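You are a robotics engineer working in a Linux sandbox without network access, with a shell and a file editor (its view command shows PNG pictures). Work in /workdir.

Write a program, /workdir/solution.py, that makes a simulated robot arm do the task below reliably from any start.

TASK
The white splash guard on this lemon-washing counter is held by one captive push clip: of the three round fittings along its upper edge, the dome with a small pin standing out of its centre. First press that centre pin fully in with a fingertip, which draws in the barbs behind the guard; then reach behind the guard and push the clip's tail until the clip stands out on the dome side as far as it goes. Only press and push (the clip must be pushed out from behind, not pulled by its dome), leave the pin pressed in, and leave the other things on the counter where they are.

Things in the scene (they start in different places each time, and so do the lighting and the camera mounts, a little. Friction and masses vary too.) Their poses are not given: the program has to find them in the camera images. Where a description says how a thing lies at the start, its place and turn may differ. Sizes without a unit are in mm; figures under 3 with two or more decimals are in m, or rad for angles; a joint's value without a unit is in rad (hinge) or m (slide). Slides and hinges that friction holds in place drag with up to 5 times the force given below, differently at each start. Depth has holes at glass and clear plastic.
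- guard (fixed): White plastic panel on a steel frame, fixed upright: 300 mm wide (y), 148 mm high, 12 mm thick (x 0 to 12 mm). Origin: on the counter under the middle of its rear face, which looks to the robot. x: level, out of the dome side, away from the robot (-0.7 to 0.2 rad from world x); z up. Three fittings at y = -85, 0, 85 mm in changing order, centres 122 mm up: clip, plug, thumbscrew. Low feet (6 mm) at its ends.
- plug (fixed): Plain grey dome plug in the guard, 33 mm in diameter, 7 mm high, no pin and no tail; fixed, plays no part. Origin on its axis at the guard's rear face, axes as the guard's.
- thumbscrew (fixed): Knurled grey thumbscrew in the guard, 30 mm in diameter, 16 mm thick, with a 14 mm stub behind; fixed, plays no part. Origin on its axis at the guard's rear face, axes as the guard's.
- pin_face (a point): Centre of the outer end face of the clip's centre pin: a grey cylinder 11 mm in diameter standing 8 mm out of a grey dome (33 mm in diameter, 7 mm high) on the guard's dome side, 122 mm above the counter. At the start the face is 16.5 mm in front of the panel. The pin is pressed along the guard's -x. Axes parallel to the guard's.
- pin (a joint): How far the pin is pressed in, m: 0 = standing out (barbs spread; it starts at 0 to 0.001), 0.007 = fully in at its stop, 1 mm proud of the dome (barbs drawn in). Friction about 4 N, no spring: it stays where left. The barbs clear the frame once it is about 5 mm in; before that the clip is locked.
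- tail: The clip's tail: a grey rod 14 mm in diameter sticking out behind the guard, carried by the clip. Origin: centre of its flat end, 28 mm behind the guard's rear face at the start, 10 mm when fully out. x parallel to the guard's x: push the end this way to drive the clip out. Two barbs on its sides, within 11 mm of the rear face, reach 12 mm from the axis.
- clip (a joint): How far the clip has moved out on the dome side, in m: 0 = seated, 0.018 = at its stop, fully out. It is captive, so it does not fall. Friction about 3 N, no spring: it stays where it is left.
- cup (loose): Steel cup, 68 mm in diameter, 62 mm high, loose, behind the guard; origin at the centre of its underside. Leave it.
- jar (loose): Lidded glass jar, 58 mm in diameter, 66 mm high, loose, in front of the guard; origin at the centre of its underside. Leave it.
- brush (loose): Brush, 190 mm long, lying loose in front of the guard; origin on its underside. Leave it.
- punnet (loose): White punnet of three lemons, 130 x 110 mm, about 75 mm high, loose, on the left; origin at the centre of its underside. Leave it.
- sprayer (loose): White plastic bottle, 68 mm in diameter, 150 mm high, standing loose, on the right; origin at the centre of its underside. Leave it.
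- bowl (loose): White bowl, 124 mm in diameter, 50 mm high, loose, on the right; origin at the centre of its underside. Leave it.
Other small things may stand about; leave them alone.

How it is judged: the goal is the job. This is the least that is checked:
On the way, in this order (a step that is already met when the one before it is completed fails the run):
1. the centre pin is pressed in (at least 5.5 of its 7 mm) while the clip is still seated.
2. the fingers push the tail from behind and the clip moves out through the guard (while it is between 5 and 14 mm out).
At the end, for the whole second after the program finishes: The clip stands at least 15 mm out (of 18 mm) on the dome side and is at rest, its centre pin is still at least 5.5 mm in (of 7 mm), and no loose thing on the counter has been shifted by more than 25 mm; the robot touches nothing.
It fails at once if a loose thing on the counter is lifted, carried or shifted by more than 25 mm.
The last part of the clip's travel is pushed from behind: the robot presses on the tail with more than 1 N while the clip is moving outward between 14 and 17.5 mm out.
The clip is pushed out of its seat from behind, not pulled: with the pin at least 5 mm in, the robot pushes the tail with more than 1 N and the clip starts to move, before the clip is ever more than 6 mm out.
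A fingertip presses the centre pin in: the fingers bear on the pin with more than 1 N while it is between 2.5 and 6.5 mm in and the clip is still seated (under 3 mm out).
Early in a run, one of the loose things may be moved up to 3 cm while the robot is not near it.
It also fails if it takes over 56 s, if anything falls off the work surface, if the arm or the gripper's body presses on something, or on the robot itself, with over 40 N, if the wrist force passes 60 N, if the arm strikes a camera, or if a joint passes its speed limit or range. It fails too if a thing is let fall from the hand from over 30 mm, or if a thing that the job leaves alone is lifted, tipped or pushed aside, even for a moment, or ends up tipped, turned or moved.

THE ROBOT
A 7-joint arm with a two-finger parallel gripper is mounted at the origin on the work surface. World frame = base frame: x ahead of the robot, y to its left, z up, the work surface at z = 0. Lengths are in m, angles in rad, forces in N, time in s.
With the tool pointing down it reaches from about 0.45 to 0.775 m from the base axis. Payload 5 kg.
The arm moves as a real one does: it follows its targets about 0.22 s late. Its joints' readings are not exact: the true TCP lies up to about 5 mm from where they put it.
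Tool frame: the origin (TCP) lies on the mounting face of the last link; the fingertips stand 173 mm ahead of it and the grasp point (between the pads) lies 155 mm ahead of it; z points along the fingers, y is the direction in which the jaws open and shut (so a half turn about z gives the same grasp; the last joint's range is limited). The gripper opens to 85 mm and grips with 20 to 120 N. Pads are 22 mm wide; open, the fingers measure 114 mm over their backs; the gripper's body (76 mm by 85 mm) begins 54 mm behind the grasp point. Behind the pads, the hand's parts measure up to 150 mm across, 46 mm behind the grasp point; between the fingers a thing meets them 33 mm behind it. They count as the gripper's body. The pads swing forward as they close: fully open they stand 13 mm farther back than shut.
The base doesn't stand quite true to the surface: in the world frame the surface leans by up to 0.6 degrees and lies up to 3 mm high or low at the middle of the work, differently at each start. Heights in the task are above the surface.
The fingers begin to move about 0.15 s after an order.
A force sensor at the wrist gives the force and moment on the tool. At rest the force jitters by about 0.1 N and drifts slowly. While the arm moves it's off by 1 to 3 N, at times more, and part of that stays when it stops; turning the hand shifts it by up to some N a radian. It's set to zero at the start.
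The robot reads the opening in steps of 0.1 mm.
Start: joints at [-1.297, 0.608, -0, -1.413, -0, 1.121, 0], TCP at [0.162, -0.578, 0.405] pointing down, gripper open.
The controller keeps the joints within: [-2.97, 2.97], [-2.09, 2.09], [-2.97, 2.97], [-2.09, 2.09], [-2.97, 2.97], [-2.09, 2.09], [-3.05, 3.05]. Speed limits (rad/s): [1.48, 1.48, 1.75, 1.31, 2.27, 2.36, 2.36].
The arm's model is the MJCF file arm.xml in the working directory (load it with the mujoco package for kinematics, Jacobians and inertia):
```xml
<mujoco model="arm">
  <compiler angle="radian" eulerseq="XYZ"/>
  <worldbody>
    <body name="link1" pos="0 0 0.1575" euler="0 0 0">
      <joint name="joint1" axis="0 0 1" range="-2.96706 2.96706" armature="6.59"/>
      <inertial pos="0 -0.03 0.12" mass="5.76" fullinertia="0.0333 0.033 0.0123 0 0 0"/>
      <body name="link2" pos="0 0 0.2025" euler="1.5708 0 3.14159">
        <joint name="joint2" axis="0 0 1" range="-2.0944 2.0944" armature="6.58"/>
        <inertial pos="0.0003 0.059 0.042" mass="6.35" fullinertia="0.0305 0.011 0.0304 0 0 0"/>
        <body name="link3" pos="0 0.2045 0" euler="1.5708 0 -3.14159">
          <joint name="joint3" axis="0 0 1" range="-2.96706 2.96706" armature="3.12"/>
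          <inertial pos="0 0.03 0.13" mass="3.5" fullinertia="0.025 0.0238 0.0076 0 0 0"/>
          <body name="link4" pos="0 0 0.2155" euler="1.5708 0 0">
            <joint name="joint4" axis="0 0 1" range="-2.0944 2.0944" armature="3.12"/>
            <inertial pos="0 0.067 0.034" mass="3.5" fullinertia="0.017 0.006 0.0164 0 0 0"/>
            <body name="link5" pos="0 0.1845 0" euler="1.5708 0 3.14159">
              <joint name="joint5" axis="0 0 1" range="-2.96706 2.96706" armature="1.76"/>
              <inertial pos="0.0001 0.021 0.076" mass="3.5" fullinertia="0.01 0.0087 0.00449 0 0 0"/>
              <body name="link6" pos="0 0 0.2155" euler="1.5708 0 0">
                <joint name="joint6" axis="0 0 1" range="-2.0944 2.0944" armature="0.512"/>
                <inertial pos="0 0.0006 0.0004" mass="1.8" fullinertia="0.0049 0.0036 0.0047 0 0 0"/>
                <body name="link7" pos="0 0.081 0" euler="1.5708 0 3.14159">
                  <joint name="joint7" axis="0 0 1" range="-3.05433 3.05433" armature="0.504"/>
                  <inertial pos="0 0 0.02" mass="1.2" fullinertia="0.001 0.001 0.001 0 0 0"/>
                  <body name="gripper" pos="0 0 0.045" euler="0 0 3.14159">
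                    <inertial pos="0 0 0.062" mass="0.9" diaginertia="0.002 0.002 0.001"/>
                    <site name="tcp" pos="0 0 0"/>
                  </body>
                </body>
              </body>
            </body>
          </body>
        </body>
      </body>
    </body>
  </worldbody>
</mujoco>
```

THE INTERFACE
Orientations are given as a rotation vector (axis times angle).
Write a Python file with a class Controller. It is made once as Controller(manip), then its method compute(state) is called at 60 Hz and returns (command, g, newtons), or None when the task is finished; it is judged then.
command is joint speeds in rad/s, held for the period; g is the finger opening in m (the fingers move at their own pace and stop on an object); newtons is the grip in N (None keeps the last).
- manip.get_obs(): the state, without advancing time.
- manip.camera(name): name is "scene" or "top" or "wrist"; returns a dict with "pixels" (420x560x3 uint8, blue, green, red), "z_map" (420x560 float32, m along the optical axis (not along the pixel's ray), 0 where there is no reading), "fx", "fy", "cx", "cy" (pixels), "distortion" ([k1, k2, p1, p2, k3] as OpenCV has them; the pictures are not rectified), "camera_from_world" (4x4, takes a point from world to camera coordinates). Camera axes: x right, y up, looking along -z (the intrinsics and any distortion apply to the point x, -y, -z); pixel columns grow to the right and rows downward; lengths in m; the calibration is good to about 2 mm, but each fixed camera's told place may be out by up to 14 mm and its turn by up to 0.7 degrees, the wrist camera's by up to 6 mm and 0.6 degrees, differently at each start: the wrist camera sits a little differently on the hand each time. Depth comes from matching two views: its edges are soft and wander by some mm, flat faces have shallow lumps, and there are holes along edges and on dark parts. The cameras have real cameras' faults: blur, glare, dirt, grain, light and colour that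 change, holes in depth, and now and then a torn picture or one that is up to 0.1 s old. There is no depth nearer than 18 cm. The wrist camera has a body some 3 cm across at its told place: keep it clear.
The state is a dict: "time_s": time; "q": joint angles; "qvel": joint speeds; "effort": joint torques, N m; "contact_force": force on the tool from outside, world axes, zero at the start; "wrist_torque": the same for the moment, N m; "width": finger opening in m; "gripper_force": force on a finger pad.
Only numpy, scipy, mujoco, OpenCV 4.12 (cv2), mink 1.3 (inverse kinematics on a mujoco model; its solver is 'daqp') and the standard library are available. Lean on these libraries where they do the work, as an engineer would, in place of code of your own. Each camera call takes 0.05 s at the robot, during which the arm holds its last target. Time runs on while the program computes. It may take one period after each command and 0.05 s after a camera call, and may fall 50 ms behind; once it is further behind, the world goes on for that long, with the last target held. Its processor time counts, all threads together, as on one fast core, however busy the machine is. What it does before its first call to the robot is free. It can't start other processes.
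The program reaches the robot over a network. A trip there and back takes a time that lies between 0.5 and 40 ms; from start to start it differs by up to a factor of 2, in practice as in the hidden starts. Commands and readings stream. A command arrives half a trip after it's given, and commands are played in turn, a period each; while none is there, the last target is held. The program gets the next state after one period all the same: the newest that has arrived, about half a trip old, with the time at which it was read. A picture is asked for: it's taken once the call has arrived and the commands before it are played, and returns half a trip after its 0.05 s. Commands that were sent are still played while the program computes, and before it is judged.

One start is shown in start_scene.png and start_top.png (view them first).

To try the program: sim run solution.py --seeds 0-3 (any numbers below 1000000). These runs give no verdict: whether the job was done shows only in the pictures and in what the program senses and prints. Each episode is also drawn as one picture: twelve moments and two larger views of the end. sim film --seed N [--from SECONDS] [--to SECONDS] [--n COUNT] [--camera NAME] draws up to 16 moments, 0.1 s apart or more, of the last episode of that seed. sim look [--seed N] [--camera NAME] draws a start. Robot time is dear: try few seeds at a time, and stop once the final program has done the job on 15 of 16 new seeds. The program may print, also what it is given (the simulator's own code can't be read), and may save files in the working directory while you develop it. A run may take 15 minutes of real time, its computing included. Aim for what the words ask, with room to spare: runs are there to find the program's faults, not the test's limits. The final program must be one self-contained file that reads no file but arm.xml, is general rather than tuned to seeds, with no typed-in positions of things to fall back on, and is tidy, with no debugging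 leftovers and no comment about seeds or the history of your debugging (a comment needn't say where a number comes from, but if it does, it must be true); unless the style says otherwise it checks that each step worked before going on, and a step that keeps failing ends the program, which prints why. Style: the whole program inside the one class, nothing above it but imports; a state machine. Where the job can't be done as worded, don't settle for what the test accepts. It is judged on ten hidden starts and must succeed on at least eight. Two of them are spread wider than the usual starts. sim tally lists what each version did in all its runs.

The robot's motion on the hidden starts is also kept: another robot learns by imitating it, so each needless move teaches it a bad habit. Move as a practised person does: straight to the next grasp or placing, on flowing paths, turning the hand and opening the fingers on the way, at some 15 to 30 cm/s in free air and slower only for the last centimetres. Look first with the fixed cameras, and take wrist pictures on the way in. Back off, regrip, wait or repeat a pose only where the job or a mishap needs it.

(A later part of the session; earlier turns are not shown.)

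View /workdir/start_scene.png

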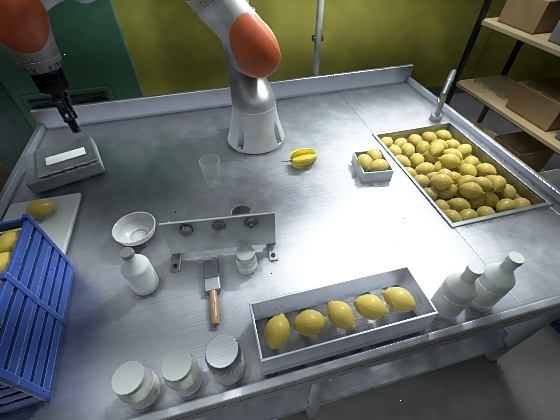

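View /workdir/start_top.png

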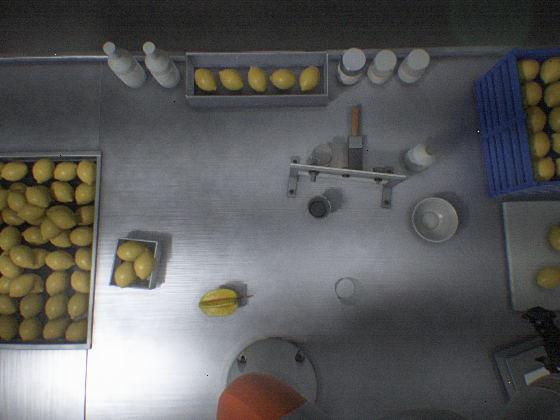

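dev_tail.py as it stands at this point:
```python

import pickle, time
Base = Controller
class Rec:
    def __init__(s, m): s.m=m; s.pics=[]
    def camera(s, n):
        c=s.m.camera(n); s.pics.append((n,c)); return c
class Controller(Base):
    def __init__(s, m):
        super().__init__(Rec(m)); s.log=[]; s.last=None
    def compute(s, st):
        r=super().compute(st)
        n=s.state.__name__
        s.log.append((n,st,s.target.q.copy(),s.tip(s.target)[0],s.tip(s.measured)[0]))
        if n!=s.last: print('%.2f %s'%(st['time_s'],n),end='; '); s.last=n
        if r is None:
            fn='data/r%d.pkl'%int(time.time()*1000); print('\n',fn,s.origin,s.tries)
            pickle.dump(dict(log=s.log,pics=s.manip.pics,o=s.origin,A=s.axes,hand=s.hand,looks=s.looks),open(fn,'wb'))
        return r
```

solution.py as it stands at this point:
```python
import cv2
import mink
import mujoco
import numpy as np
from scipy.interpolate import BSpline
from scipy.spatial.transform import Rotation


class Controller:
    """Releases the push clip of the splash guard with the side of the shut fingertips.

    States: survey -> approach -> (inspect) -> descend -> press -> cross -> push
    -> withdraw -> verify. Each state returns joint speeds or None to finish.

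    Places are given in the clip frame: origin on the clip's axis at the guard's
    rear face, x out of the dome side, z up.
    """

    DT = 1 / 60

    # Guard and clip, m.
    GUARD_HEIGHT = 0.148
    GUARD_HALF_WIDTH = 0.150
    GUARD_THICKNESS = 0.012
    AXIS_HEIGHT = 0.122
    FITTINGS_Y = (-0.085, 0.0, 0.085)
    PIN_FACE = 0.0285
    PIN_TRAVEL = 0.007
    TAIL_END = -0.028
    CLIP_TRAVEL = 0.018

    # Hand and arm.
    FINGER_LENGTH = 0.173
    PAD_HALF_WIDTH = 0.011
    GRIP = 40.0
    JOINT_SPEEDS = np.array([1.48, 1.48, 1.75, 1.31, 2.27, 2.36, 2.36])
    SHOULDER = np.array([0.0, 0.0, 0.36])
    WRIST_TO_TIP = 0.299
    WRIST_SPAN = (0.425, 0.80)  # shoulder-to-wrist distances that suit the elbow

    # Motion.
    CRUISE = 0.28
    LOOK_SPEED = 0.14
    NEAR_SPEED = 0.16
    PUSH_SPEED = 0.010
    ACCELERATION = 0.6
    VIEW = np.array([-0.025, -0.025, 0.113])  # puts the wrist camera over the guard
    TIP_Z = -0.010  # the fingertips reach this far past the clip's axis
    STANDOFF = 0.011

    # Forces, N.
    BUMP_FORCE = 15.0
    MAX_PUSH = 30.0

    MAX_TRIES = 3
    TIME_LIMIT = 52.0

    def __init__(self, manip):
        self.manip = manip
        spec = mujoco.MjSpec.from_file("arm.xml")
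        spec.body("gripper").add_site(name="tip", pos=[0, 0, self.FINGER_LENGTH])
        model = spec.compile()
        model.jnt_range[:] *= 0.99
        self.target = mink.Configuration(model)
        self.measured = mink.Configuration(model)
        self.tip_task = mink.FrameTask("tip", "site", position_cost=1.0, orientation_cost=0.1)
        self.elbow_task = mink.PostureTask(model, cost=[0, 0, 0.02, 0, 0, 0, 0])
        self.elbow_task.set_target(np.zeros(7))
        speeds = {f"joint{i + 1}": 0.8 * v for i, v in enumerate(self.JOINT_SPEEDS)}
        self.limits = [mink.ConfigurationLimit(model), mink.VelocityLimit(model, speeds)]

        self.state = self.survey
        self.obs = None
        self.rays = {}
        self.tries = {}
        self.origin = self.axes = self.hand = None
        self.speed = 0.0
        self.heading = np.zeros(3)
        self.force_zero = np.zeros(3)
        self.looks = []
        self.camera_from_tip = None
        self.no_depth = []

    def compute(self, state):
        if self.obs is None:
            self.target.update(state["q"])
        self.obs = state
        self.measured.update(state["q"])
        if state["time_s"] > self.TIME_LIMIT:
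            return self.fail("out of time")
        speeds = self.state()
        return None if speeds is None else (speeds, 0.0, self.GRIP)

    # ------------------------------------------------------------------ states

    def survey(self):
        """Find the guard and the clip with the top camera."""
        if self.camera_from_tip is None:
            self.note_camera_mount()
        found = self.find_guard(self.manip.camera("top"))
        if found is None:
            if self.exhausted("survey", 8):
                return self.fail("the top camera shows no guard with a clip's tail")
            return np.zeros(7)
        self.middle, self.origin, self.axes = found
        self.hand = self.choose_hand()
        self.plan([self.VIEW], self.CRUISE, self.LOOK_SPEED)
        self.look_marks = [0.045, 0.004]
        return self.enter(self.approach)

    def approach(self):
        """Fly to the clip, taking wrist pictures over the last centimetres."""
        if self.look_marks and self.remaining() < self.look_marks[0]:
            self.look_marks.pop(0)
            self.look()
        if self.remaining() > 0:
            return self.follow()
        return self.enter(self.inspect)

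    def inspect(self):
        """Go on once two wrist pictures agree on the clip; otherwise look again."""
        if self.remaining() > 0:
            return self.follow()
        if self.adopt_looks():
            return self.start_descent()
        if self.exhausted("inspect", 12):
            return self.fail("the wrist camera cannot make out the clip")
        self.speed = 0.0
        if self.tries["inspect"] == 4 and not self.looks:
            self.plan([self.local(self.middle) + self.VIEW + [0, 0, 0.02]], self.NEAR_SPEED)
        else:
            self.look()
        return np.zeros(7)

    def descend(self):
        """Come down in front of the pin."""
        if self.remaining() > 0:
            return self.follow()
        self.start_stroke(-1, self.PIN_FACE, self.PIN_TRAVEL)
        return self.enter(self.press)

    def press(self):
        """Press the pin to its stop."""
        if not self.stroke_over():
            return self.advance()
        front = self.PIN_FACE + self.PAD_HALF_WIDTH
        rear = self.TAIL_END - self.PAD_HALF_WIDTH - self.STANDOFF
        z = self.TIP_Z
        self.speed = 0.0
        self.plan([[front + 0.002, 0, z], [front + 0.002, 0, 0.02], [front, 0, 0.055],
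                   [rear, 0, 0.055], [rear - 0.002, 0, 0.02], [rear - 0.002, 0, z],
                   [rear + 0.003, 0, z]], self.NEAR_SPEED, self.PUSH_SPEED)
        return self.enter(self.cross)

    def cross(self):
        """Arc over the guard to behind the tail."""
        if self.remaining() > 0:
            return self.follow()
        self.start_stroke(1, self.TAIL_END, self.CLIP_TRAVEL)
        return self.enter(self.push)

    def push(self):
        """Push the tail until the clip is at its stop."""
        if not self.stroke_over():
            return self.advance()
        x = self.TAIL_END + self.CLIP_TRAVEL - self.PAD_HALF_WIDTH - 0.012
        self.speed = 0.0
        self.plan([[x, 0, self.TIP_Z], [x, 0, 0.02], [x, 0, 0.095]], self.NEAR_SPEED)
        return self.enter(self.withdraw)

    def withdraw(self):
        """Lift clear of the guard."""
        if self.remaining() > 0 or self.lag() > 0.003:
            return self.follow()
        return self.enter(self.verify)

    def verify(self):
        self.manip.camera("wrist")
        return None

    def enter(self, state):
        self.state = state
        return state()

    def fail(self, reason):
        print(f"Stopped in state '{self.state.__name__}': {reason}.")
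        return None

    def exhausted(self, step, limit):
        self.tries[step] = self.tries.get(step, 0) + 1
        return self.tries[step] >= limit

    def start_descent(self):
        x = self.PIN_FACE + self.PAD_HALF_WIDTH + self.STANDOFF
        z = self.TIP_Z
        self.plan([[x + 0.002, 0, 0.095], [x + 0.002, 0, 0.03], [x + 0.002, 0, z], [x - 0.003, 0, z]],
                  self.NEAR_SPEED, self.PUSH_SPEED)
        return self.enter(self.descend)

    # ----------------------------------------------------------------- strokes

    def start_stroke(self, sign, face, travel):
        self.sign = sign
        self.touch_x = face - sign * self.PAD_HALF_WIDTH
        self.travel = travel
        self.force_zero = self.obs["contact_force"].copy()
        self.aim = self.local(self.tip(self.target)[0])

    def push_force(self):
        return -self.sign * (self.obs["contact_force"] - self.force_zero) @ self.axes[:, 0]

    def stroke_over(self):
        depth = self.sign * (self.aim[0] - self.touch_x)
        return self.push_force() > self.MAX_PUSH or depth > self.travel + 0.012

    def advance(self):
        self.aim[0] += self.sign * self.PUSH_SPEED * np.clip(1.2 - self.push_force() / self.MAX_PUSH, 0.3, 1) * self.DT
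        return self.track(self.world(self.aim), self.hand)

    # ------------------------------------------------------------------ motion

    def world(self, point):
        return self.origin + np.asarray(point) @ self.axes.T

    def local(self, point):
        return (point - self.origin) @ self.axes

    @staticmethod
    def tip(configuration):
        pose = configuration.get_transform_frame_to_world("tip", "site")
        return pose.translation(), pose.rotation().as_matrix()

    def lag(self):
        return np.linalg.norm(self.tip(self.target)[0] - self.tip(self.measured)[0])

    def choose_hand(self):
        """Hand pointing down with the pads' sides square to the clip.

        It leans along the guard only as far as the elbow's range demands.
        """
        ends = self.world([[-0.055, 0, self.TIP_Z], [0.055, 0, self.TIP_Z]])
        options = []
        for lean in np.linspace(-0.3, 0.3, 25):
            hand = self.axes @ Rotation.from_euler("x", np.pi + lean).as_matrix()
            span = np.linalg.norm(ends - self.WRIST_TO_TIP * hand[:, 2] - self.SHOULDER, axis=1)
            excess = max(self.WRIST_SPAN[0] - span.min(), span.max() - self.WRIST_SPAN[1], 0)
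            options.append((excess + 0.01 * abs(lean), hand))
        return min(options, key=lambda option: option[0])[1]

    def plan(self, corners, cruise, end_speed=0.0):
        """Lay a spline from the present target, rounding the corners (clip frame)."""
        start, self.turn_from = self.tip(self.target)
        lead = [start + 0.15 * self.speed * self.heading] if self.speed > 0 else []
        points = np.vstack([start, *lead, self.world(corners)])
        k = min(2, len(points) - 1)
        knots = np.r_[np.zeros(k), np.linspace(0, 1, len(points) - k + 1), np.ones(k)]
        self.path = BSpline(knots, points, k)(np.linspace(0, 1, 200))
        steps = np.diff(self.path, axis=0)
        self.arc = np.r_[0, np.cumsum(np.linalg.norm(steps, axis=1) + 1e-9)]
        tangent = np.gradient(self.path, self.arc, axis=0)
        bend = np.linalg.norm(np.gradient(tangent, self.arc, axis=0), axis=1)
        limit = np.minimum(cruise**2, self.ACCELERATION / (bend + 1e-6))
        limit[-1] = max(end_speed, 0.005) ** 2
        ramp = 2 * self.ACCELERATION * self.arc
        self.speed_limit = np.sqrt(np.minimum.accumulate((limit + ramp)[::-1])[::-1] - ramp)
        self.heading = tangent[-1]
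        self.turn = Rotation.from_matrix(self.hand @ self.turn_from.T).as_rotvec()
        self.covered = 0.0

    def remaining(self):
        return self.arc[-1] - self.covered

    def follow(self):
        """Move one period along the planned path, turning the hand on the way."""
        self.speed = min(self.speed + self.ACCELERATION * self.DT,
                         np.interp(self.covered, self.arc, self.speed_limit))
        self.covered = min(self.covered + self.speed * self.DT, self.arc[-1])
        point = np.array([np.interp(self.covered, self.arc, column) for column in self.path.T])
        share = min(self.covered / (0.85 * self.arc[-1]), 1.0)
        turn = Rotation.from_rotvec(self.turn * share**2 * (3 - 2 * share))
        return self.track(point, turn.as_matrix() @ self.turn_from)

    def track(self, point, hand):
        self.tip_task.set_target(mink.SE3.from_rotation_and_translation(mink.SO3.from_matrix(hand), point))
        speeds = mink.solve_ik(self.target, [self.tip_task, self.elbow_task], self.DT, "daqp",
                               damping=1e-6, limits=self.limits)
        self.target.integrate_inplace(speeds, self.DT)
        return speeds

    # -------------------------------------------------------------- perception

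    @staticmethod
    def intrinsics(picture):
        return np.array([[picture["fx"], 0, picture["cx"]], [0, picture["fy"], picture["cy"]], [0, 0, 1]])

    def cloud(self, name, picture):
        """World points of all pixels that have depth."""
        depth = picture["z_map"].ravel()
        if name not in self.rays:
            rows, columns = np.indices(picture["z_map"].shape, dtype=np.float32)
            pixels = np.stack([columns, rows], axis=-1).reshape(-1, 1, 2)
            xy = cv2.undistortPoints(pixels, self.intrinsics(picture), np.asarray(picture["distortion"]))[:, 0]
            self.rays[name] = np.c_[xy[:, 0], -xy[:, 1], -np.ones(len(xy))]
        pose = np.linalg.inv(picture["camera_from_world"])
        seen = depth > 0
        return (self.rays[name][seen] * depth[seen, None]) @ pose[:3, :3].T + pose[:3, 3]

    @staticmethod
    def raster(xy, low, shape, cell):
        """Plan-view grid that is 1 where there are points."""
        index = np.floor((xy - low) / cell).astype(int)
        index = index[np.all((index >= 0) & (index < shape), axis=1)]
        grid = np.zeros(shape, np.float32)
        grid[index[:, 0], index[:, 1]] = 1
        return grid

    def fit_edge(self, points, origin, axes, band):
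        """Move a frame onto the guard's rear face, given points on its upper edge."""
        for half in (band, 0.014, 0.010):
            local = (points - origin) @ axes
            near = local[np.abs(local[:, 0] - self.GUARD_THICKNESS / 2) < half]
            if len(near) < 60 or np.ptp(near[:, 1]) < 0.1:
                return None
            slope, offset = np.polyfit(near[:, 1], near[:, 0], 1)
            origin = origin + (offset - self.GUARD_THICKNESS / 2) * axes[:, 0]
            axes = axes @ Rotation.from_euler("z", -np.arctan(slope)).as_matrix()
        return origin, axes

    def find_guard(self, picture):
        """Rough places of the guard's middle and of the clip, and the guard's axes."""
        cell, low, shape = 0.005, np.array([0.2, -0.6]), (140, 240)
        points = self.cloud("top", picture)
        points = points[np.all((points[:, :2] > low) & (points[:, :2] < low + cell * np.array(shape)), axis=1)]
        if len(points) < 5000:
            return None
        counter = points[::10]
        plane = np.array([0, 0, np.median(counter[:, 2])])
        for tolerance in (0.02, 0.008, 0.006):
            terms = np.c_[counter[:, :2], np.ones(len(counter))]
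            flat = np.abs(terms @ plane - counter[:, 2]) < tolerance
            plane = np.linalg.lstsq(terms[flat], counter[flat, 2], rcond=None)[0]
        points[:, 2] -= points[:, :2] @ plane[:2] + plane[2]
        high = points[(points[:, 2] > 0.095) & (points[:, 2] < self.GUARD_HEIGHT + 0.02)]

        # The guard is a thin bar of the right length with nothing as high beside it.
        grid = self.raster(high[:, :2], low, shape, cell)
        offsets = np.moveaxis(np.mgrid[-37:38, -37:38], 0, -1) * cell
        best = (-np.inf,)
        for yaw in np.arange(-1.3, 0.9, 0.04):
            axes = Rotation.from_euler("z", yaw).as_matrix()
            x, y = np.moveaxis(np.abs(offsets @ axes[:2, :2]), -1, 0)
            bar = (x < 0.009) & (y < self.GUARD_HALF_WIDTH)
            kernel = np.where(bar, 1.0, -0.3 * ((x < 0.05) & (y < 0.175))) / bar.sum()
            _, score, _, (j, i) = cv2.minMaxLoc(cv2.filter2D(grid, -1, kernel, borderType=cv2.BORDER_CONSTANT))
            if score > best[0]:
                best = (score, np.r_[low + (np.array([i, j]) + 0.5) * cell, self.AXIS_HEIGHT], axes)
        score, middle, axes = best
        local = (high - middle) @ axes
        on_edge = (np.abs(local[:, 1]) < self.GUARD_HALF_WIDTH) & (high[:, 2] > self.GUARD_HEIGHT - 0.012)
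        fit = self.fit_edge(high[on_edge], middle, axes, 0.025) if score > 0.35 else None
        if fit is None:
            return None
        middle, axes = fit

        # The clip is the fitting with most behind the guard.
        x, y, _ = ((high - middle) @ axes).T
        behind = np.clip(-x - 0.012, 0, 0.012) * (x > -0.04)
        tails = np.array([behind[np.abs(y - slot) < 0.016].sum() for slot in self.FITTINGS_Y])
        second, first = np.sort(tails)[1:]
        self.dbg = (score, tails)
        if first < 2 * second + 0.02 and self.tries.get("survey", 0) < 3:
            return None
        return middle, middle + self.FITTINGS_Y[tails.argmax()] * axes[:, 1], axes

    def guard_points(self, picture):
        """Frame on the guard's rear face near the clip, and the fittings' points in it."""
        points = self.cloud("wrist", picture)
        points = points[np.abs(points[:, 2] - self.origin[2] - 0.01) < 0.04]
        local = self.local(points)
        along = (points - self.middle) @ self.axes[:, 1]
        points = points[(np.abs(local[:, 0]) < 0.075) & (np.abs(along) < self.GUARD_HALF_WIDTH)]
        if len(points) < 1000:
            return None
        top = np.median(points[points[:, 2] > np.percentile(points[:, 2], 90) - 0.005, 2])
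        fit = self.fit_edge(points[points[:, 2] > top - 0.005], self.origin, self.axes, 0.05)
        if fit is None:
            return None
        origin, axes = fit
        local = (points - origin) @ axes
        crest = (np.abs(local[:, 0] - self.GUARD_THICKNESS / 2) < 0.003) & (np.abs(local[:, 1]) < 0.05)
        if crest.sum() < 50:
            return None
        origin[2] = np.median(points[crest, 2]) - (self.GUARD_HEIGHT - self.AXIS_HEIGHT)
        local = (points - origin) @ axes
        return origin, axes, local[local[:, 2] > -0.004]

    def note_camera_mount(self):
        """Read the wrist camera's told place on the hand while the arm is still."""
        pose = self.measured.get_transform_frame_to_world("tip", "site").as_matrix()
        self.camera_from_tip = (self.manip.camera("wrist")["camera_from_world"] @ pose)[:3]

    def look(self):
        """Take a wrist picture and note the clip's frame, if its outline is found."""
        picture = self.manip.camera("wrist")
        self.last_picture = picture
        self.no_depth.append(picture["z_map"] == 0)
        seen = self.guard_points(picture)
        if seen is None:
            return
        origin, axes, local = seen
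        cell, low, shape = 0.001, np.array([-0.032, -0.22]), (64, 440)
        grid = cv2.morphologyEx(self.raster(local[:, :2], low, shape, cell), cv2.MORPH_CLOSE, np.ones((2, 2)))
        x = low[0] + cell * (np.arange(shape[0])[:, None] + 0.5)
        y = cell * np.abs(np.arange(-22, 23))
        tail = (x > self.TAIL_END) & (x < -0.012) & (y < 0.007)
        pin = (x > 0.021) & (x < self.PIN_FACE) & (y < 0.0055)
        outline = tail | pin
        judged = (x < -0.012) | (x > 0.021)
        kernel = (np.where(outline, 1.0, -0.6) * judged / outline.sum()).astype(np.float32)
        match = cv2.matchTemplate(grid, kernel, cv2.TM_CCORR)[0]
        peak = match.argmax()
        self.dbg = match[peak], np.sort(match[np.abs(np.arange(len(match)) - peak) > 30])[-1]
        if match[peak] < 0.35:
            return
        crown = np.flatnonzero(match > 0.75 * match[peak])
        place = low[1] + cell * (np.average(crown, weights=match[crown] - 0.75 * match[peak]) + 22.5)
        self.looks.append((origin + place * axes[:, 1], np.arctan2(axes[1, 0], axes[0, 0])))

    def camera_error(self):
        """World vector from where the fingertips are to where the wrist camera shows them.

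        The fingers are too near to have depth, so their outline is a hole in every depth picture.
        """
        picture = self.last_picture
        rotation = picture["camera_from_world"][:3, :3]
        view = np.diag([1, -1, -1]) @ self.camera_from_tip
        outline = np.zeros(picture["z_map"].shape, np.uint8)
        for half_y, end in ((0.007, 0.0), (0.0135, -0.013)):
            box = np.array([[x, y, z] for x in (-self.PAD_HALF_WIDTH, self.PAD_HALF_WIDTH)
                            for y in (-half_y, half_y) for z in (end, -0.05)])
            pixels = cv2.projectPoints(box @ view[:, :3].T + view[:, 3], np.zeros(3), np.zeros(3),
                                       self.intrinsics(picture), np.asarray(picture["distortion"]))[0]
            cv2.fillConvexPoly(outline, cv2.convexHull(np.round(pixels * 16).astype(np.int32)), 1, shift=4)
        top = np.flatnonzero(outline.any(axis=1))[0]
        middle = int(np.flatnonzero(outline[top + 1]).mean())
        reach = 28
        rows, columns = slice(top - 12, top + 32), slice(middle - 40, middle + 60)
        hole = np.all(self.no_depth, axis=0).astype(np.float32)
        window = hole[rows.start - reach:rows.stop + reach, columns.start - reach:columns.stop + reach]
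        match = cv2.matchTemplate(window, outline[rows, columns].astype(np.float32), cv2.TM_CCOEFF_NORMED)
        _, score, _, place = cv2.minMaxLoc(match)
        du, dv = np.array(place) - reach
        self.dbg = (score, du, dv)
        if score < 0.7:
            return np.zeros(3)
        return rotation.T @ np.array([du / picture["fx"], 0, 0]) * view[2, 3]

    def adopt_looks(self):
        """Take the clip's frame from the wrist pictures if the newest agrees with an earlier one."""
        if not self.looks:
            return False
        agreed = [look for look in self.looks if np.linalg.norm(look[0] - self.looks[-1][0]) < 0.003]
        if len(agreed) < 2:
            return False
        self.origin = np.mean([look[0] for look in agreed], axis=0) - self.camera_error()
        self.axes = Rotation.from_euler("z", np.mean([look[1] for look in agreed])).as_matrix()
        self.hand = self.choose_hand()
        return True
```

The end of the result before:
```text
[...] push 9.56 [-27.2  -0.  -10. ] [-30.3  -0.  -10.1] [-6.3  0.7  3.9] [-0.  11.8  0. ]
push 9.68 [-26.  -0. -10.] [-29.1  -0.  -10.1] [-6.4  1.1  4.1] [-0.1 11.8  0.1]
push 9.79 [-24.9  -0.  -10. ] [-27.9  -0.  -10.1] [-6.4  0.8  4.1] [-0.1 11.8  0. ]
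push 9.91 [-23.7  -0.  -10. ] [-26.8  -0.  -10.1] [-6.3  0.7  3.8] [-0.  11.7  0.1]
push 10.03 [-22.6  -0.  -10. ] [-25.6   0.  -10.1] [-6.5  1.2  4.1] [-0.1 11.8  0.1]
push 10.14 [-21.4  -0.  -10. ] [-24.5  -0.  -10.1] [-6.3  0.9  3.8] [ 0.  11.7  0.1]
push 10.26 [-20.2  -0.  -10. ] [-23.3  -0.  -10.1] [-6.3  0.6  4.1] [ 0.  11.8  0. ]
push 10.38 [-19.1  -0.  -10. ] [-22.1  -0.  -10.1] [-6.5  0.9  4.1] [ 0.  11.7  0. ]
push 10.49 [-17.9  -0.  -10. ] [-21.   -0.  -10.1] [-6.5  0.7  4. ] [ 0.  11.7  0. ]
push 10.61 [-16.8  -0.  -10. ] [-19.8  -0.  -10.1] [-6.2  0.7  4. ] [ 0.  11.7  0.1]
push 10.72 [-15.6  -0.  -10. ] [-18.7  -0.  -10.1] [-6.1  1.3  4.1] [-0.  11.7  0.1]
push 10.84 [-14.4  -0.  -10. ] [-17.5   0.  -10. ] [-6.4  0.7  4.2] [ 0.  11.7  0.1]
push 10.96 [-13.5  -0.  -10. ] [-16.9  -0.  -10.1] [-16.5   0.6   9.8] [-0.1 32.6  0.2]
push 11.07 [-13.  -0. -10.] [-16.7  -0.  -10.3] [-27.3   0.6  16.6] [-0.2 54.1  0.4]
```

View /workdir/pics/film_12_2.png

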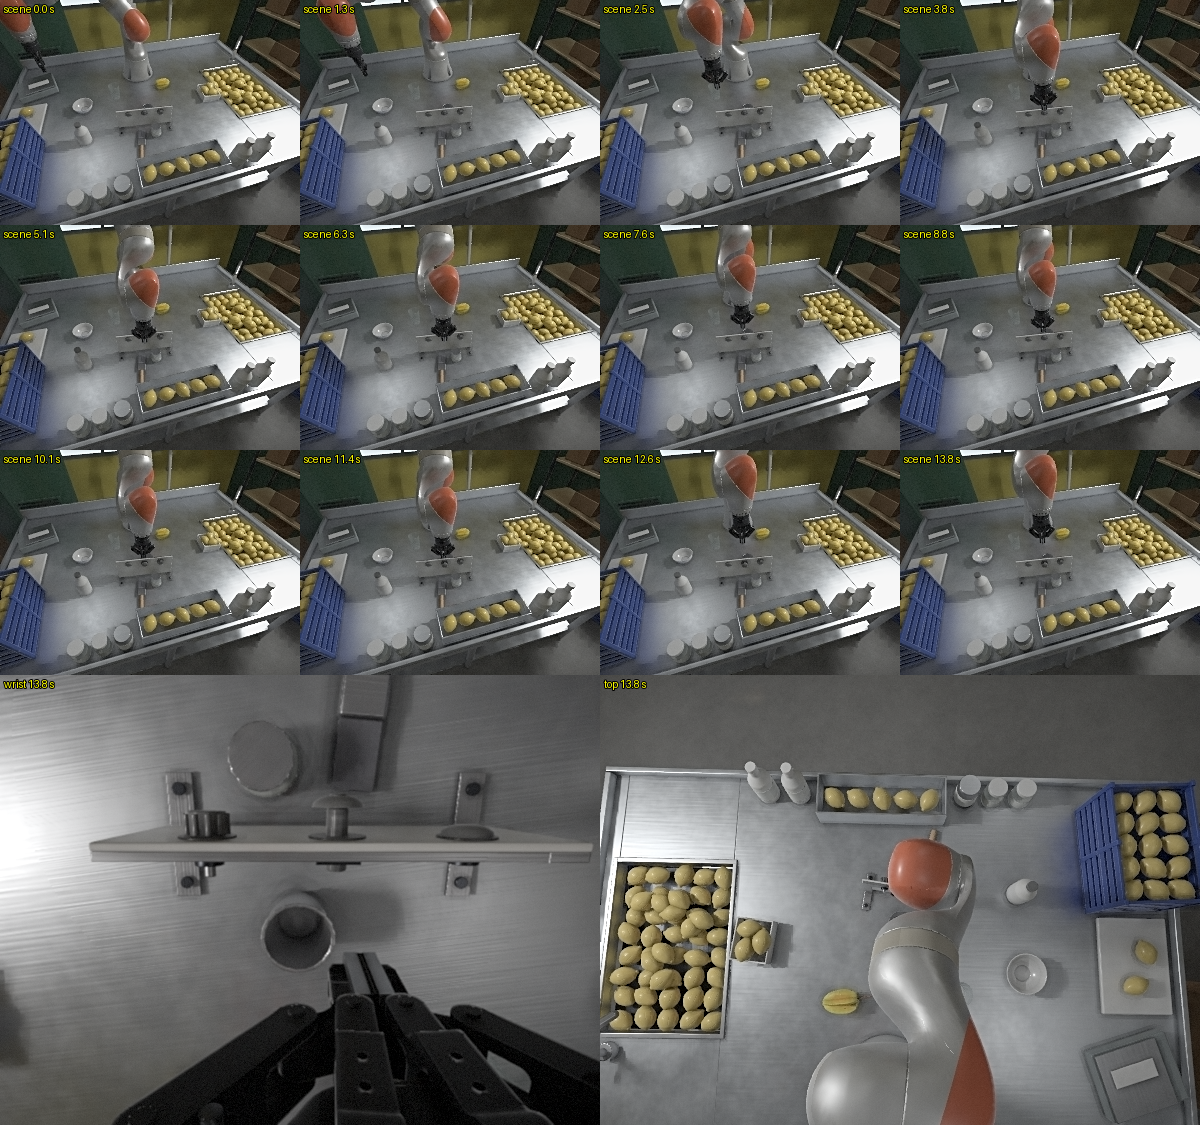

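```bash
cd /workdir; python - <<'E'
s=open('solution.py').read()
a=s.index('    # ------------------------------------------------------------------ states')
b=s.index('    # ------------------------------------------------------------------ motion')
s=s[:a]+'''    # ------------------------------------------------------------------ states

    def survey(self):
        """Find the guard and the clip with the top camera."""
        if self.camera_from_tip is None:
            self.note_camera_mount()
        found = self.find_guard(self.manip.camera("top"))
        if found is None:
            if self.exhausted("survey", 8):
                return self.fail("the top camera does not show the guard")
            return np.zeros(7)
        self.middle, self.origin, self.axes = found
        return self.start_approach()

    def approach(self):
        """Fly to the clip, taking wrist pictures over the last centimetres."""
        if self.look_marks and self.remaining() < self.look_marks[0]:
            self.look_marks.pop(0)
            self.look()
        if self.remaining() > 0:
            return self.follow()
        return self.enter(self.inspect)

    def inspect(self):
        """Go on as soon as two wrist pictures agree on where the clip is."""
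        seen = self.agreed_look()
        if seen is not None and abs(self.local(seen[0])[1]) < 0.04:
            self.origin = seen[0] - self.camera_error()
            self.axes = Rotation.from_euler("z", seen[1]).as_matrix()
            return self.start_descent()
        if self.exhausted("inspect", 20):
            return self.fail("the wrist camera cannot make out the clip")
        if seen is not None:
            self.origin = seen[0]
            return self.start_approach()
        self.speed = 0.0
        if self.tries["inspect"] == 5:
            self.origin = self.middle
            return self.start_approach()
        self.look()
        return np.zeros(7)

    def descend(self):
        """Come down in front of the pin."""
        if self.bumped():
            return self.start_withdrawal("the fingers met something on the way to the pin")
        if self.remaining() > 0:
            return self.follow()
        self.start_stroke(-1, self.PIN_FACE, self.PIN_TRAVEL)
        return self.enter(self.press)

    def press(self):
        """Press the pin to its stop."""
        outcome = self.feel()
        if outcome is None:
            return self.advance()
        if outcome == "missed":
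            return self.start_withdrawal("the fingers missed the pin")
        if outcome == "blocked" and not self.pin_pressed:
            self.pin_pressed = True
            return self.start_withdrawal("the pin stopped short")
        self.pin_pressed = True
        # The pin's stop gives the guard's place along x better than a camera does.
        at_stop = self.PIN_FACE - self.PIN_TRAVEL + self.PAD_HALF_WIDTH - self.push_force() / self.STIFFNESS
        error = self.local(self.tip(self.measured)[0])[0] - at_stop
        if outcome == "home":
            self.origin = self.origin + error * self.axes[:, 0]
        front = self.PIN_FACE + self.PAD_HALF_WIDTH
        rear = self.TAIL_END - self.PAD_HALF_WIDTH - self.STANDOFF
        self.plan([[front, 0, self.TIP_Z], [front, 0, 0.02], [front, 0, self.CROSS_Z],
                   [rear, 0, self.CROSS_Z], [rear, 0, 0.02], [rear, 0, self.TIP_Z],
                   [rear + 0.003, 0, self.TIP_Z]], self.NEAR_SPEED, self.PUSH_SPEED)
        return self.enter(self.cross)

    def cross(self):
        """Arc over the guard to behind the tail."""
        if self.covered > self.remaining() and self.bumped():
            return self.start_withdrawal("the fingers met something on the way to the tail")
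        if self.remaining() > 0:
            return self.follow()
        self.start_stroke(1, self.TAIL_END, self.CLIP_TRAVEL)
        return self.enter(self.push)

    def push(self):
        """Push the tail until the clip is at its stop."""
        outcome = self.feel()
        if outcome is None:
            return self.advance()
        short = self.TAIL_END + self.CLIP_TRAVEL - self.PAD_HALF_WIDTH - self.local(self.tip(self.measured)[0])[0]
        if outcome == "missed":
            return self.start_withdrawal("the fingers missed the tail")
        if outcome == "blocked" and short > 0.002:
            return self.start_withdrawal("the clip stopped short")
        return self.start_withdrawal(None)

    def withdraw(self):
        """Lift clear of the guard, to where the wrist camera sees the clip."""
        if self.remaining() > 0 or self.lag() > 0.01:
            return self.follow()
        return self.enter(self.verify)

    def verify(self):
        """Check the clip in a wrist picture; finish, or take up the step that is left."""
        ends = self.measure_clip()
        tail_out, pin_out = ends or (0.0, self.PIN_TRAVEL)
        self.dbg = ends
        if self.mishap is None and tail_out > self.CLIP_TRAVEL - 0.004 and pin_out < self.PIN_TRAVEL / 2:
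            print("Done: the pin is in and the clip stands out at its stop.")
            return None
        if (ends is None or self.mishap is None) and not self.exhausted("verify", 4):
            return np.zeros(7)
        self.tries.pop("verify", None)
        if self.mishap is None and (ends is None or tail_out > self.CLIP_TRAVEL - 0.004):
            return self.fail("both stops were felt, but the pictures do not confirm the result")
        reason = self.mishap or "the clip is not fully out"
        if self.exhausted("release", 3):
            return self.fail(reason)
        print(f"Trying again: {reason}.")
        if tail_out < 0.005:
            return self.start_approach()
        rear = self.TAIL_END - self.PAD_HALF_WIDTH - self.STANDOFF
        self.plan([[rear, 0, self.VIEW[2] - 0.03], [rear, 0, 0.02], [rear, 0, self.TIP_Z],
                   [rear + 0.003, 0, self.TIP_Z]], self.NEAR_SPEED, self.PUSH_SPEED)
        return self.enter(self.cross)

    # ------------------------------------------------------------- transitions

    def enter(self, state):
        self.state = state
        return state()

    def fail(self, reason):
        print(f"Stopped in state '{self.state.__name__}': {reason}.")
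        return None

    def exhausted(self, step, limit):
        """Count a failed try of a step and tell whether it was the last one allowed."""
        self.tries[step] = self.tries.get(step, 0) + 1
        return self.tries[step] >= limit

    def start_approach(self):
        self.hand = self.choose_hand()
        self.looks = []
        self.look_marks = [0.045, 0.004]
        self.plan([self.VIEW], self.CRUISE, self.LOOK_SPEED)
        return self.enter(self.approach)

    def start_descent(self):
        self.hand = self.choose_hand()
        self.force_zero = self.obs["contact_force"].copy()
        x = self.PIN_FACE + self.PAD_HALF_WIDTH + self.STANDOFF + 0.002
        self.plan([[x, 0, self.VIEW[2] - 0.02], [x, 0, 0.03], [x, 0, self.TIP_Z], [x - 0.003, 0, self.TIP_Z]],
                  self.NEAR_SPEED, self.PUSH_SPEED)
        return self.enter(self.descend)

    def start_withdrawal(self, mishap):
        """Back off the clip and rise; mishap says what went wrong, None if nothing did."""
        self.mishap = mishap
        self.speed = 0.0
        x, y, z = self.local(self.tip(self.measured)[0])
        x += 0.01 * np.sign(x)
        self.plan([[x, y, z], [x, y, z + 0.03], [x, y, self.VIEW[2] - 0.03],
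                   [min(x, self.VIEW[0]), y, self.VIEW[2] - 0.015]], self.NEAR_SPEED)
        return self.enter(self.withdraw)

    # ------------------------------------------------------------------- touch

    def bumped(self):
        return np.linalg.norm(self.obs["contact_force"] - self.force_zero) > self.BUMP_FORCE

    def start_stroke(self, sign, face, travel):
        """Set up a push along sign * x on a face that should give way by travel."""
        self.sign, self.travel = sign, travel
        self.expected_touch = sign * face - self.PAD_HALF_WIDTH
        self.aim = self.local(self.tip(self.target)[0])
        self.speed = 0.0
        self.free_forces = []
        self.contact = []  # (progress, force) since the fingers touched

    def push_force(self):
        return -self.sign * (self.obs["contact_force"] - self.force_zero) @ self.axes[:, 0]

    def feel(self):
        """None while the stroke goes on, then how it ended.

        "home": a stop after the full travel; "blocked": a stop before that; "missed": no stop.
        """
        if len(self.free_forces) < 12:
            self.free_forces.append(self.obs["contact_force"])
            self.force_zero = np.median(self.free_forces, axis=0)
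        force = self.push_force()
        progress = self.sign * self.local(self.tip(self.measured)[0])[0]
        if force < self.TOUCH_FORCE:
            self.contact = []
        else:
            self.contact.append((progress, force))
            drag = np.median([f for _, f in self.contact])
            slid = progress - self.contact[0][0]
            if slid > self.travel - self.STOP_WINDOW and force > min(drag + self.STOP_FORCE, self.MAX_PUSH):
                return "home"
            if force > self.MAX_PUSH:
                return "blocked"
        return "missed" if progress > self.expected_touch + self.travel + 0.009 else None

    def advance(self):
        """Move one period along the stroke, slower near the stop and under load."""
        touch = self.contact[0][0] if self.contact else self.expected_touch
        near_stop = self.sign * self.aim[0] > touch + self.travel - self.STOP_WINDOW
        speed = self.PUSH_SPEED * np.clip(1.2 - self.push_force() / self.MAX_PUSH, 0.2, 1.0)
        self.aim[0] += self.sign * (min(speed, self.SEAT_SPEED) if near_stop else speed) * self.DT
        return self.track(self.world(self.aim), self.hand)

'''+s[b:]
a=s.index('    def adopt_looks')
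s=s[:a]+'''    def agreed_look(self):
        """The clip's origin and yaw, if the newest picture agrees with an earlier one.

        One picture alone may be torn or old.
        """
        agreed = [look for look in self.looks if np.linalg.norm(look[0] - self.looks[-1][0]) < 0.003]
        if len(agreed) < 2:
            return None
        return tuple(np.mean(values, axis=0) for values in zip(*agreed))

    def measure_clip(self):
        """How far the clip has moved out and how far its pin is short of fully in, or None."""
        seen = self.guard_points(self.manip.camera("wrist"))
        if seen is None:
            return None
        x, y, z = seen[2].T
        x = x[(np.abs(y) < 0.009) & (z > 0) & (z < 0.02) & (x > -0.04) & (x < 0.055)]
        rear, front = x[x < 0], x[x > self.GUARD_THICKNESS]
        if min(len(rear), len(front)) < 20:
            return None
        tail_out = np.percentile(rear, 3) - self.TAIL_END
        return tail_out, np.percentile(front, 98) - tail_out - (self.PIN_FACE - self.PIN_TRAVEL)
'''
s=s.replace('''    PUSH_SPEED = 0.010
''','''    PUSH_SPEED = 0.020
    SEAT_SPEED = 0.008
''').replace("np.array([-0.025, -0.025, 0.113])","np.array([-0.012, -0.025, 0.113])").replace('''    STANDOFF = 0.011
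''','''    CROSS_Z = 0.052
    STANDOFF = 0.011
    STOP_WINDOW = 0.0025  # a stop this near the end of the travel counts as the real one
''').replace('''    BUMP_FORCE = 15.0
    MAX_PUSH = 30.0

    MAX_TRIES = 3
''','''    TOUCH_FORCE = 1.5
    STOP_FORCE = 10.0  # rise over the sliding drag that marks a stop
    MAX_PUSH = 29.0
    BUMP_FORCE = 15.0
    STIFFNESS = 35000.0  # N/m, of the hand against a stop

''').replace('''        self.no_depth = []
''','''        self.no_depth = []
        self.pin_pressed = False
        self.mishap = None
''').replace("self.dbg = (score, du, dv)","self.dbg = self.fing = (score, du, dv)")
open('solution.py','w').write(s)
s=open('dev_tail.py').read()
s=s.replace("    def compute(s, st):",'''    def look(s):
        s.dbg=None; super().look(); print('look',np.round(s.dbg or 0,2),end='; ')
    def find_guard(s,p):
        r=super().find_guard(p); print('top',getattr(s,'dbg',None),end='; '); return r
    def camera_error(s):
        r=super().camera_error(); print('fing',np.round(s.dbg,2),end='; '); return r
    def measure_clip(s):
        r=super().measure_clip(); print('meas',r and np.round(np.array(r)*1e3,1),end='; '); return r
    def feel(s):
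        r=super().feel()
        if r and s.contact:
            c=np.array(s.contact); print('\\n  ',r,'touch err %.1f slid %.1f drag %.1f F %.1f'%((c[0,0]-s.expected_touch)*s.sign*1e3,(c[-1,0]-c[0,0])*1e3,np.median(c[:,1]),c[-1,1]),end='; ')
        return r
    def compute(s, st):''').replace("s.origin,s.tries)","s.origin.round(3),'yaw %.2f'%np.arctan2(s.axes[1,0],s.axes[0,0]),'lean %.2f'%np.arccos(min(1,-s.hand[2,2])),'q4 %.2f'%min(l[1]['q'][3] for l in s.log),s.tries)")
open('dev_tail.py','w').write(s)
E
cat > om.py <<'E'
import pickle,glob,numpy as np
from solution import Controller
class M:
    def camera(s,n):return s.c
for f in sorted(glob.glob('data/r*.pkl')):
    D=pickle.load(open(f,'rb'));m=M();C=Controller(m);C.origin=C.middle=D['o'];C.axes=D['A']
    for n,c in D['pics'][2:]:
        if n=='wrist': m.c=c;r=C.measure_clip();print(r and np.round(np.array(r)*1e3,1),end=' ')
    print()
E
python om.py; cat solution.py dev_tail.py > dev.py; sim run dev.py --seeds 3-8
```

```text
[2.5 1.9] [2.2 1.6] [18.2 -2.7] 
[1.3 3. ] [2.6 1.2] [17.8 -3. ] 
[0.1 4.4] [0.2 4. ] [18.3 -2.7] 
seed 3: ran (11.52 s, 0.1 s of it while the program computed)
  peaks (forces smoothed over 0.04 s; joint_speed as a share of its limit): {'wrist_N': 33.89, 'joint_speed': 0.4}
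  printed:
    top (0.7595348954200745, array([0.11121134, 0.        , 0.        ])); 0.00 approach; look [0.79 0.18]; look [0.82 0.03]; fing [0.92 3.   4.  ]; 2.50 descend; 3.75 press; 
       home touch err -1.4 slid 6.6 drag 3.9 F 14.6; 5.23 cross; 6.97 push; 
       home touch err 0.1 slid 18.3 drag 9.3 F 19.8; 8.97 withdraw; meas [18.2 -1.8]; Done: the pin is in and the clip stands out at its stop.
    10.12 verify; 
     data/r1799217080422.pkl [ 0.475 -0.141  0.122] yaw -0.48 lean 0.00 q4 -1.97 {}
seed 4: ran (12.23 s, 0.12 s of it while the program computed)
  peaks (forces smoothed over 0.04 s; joint_speed as a share of its limit): {'wrist_N': 30.38, 'joint_speed': 0.45}
  printed:
    top (0.8059907555580139, array([0.        , 0.        , 0.11976912])); 0.00 approach; look [0.79 0.02]; look [0.84 0.03]; fing [ 0.92  0.   -5.  ]; 3.32 descend; 4.53 press; 
       home touch err -1.1 slid 6.8 drag 3.9 F 14.3; 6.00 cross; 7.73 push; 
       home touch err 0.1 slid 18.2 drag 7.5 F 18.4; 9.68 withdraw; meas [18.6 -2.2]; Done: the pin is in and the clip stands out at its stop.
    10.83 verify; 
     data/r1799217080461.pkl [0.514 0.09  0.119] yaw 0.33 lean 0.00 q4 -1.99 {}
seed 5: ran (11.66 s, 0.09 s of it while the program computed)
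  peaks (forces smoothed over 0.04 s; joint_speed as a share of its limit): {'wrist_N': 32.76, 'joint_speed': 0.44}
  printed:
    top (0.7534883618354797, array([0.1118482, 0.       , 0.       ])); 0.00 approach; look [0.58 0.04]; look [0.81 0.23]; fing [ 0.92  5.   -7.  ]; 2.34 descend; 3.59 press; 
       home touch err -5.4 slid 6.2 drag 4.1 F 14.2; 5.38 cross; 7.11 push; 
       home touch err 0.1 slid 18.2 drag 9.8 F 20.0; 9.11 withdraw; meas [18.2 -3. ]; Done: the pin is in and the clip stands out at its stop.
    10.26 verify; 
     data/r1799217080659.pkl [ 0.573 -0.293  0.116] yaw -0.23 lean 0.00 q4 -1.52 {}
seed 6: ran (12.62 s, 0.07 s of it while the program computed)
  peaks (forces smoothed over 0.04 s; joint_speed as a share of its limit): {'wrist_N': 33.83, 'joint_speed': 0.47}
  printed:
    top (0.7590697407722473, array([0.        , 0.        , 0.09255024])); 0.00 approach; look [0.82 0.05]; look [0.87 0.05]; fing [0.92 7.   6.  ]; 3.48 descend; 4.77 press; 
       home touch err -0.9 slid 6.7 drag 3.8 F 14.2; 6.23 cross; 7.97 push; 
       home touch err 0.2 slid 18.3 drag 11.6 F 22.1; 10.07 withdraw; meas [17.4 -1.5]; Done: the pin is in and the clip stands out at its stop.
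    11.22 verify; 
     data/r1799217085849.pkl [0.535 0.148 0.129] yaw -0.22 lean 0.00 q4 -2.01 {}
seed 7: ran (11.52 s, 0.07 s of it while the program computed)
  peaks (forces smoothed over 0.04 s; joint_speed as a share of its limit): {'wrist_N': 32.84, 'joint_speed': 0.39}
  printed:
    top (0.7806451320648193, array([0.        , 0.03755526, 0.        ])); 0.00 approach; look [0.83 0.06]; look [0.84 0.03]; fing [ 0.92 -2.    4.  ]; 2.68 descend; 3.92 press; 
       home touch err -0.2 slid 6.4 drag 3.9 F 14.8; 5.28 cross; 7.02 push; 
       home touch err 0.2 slid 18.2 drag 8.3 F 18.4; 8.97 withdraw; meas [17.7 -2.8]; Done: the pin is in and the clip stands out at its stop.
    10.12 verify; 
     data/r1799217099818.pkl [ 0.548 -0.134  0.124] yaw -0.27 lean 0.00 q4 -1.77 {}
seed 8: ran (12.51 s, 0.07 s of it while the program computed)
  peaks (forces smoothed over 0.04 s; joint_speed as a share of its limit): {'wrist_N': 25.0, 'joint_speed': 0.43}
  printed:
    top (0.7688372135162354, array([0.        , 0.        , 0.01574801])); 0.00 survey; top (0.7879070043563843, array([0.        , 0.        , 0.04903325])); 0.25 approach; look [0.76 0.07]; look [0.86 0.05]; fing [ 0.92 -3.    8.  ]; 3.61 descend; 4.88 press; 
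       home touch err -0.5 slid 7.0 drag 4.3 F 15.5; 6.36 cross; 8.09 push; 
       home touch err 0.2 slid 18.1 drag 3.7 F 13.8; 9.94 withdraw; meas [17.8 -2.5]; Done: the pin is in and the clip stands out at its stop.
    11.09 verify; 
     data/r1799217102324.pkl [0.589 0.112 0.123] yaw -0.53 lean 0.00 q4 -1.92 {'survey': 1}
seed 3 drawn, picture: /workdir/pics/film_18_3.png
seed 4 drawn, picture: /workdir/pics/film_18_4.png
seed 5 drawn, picture: /workdir/pics/film_18_5.png
seed 6 drawn, picture: /workdir/pics/film_18_6.png
seed 7 drawn, picture: /workdir/pics/film_18_7.png
seed 8 drawn, picture: /workdir/pics/film_18_8.png
6 run
```

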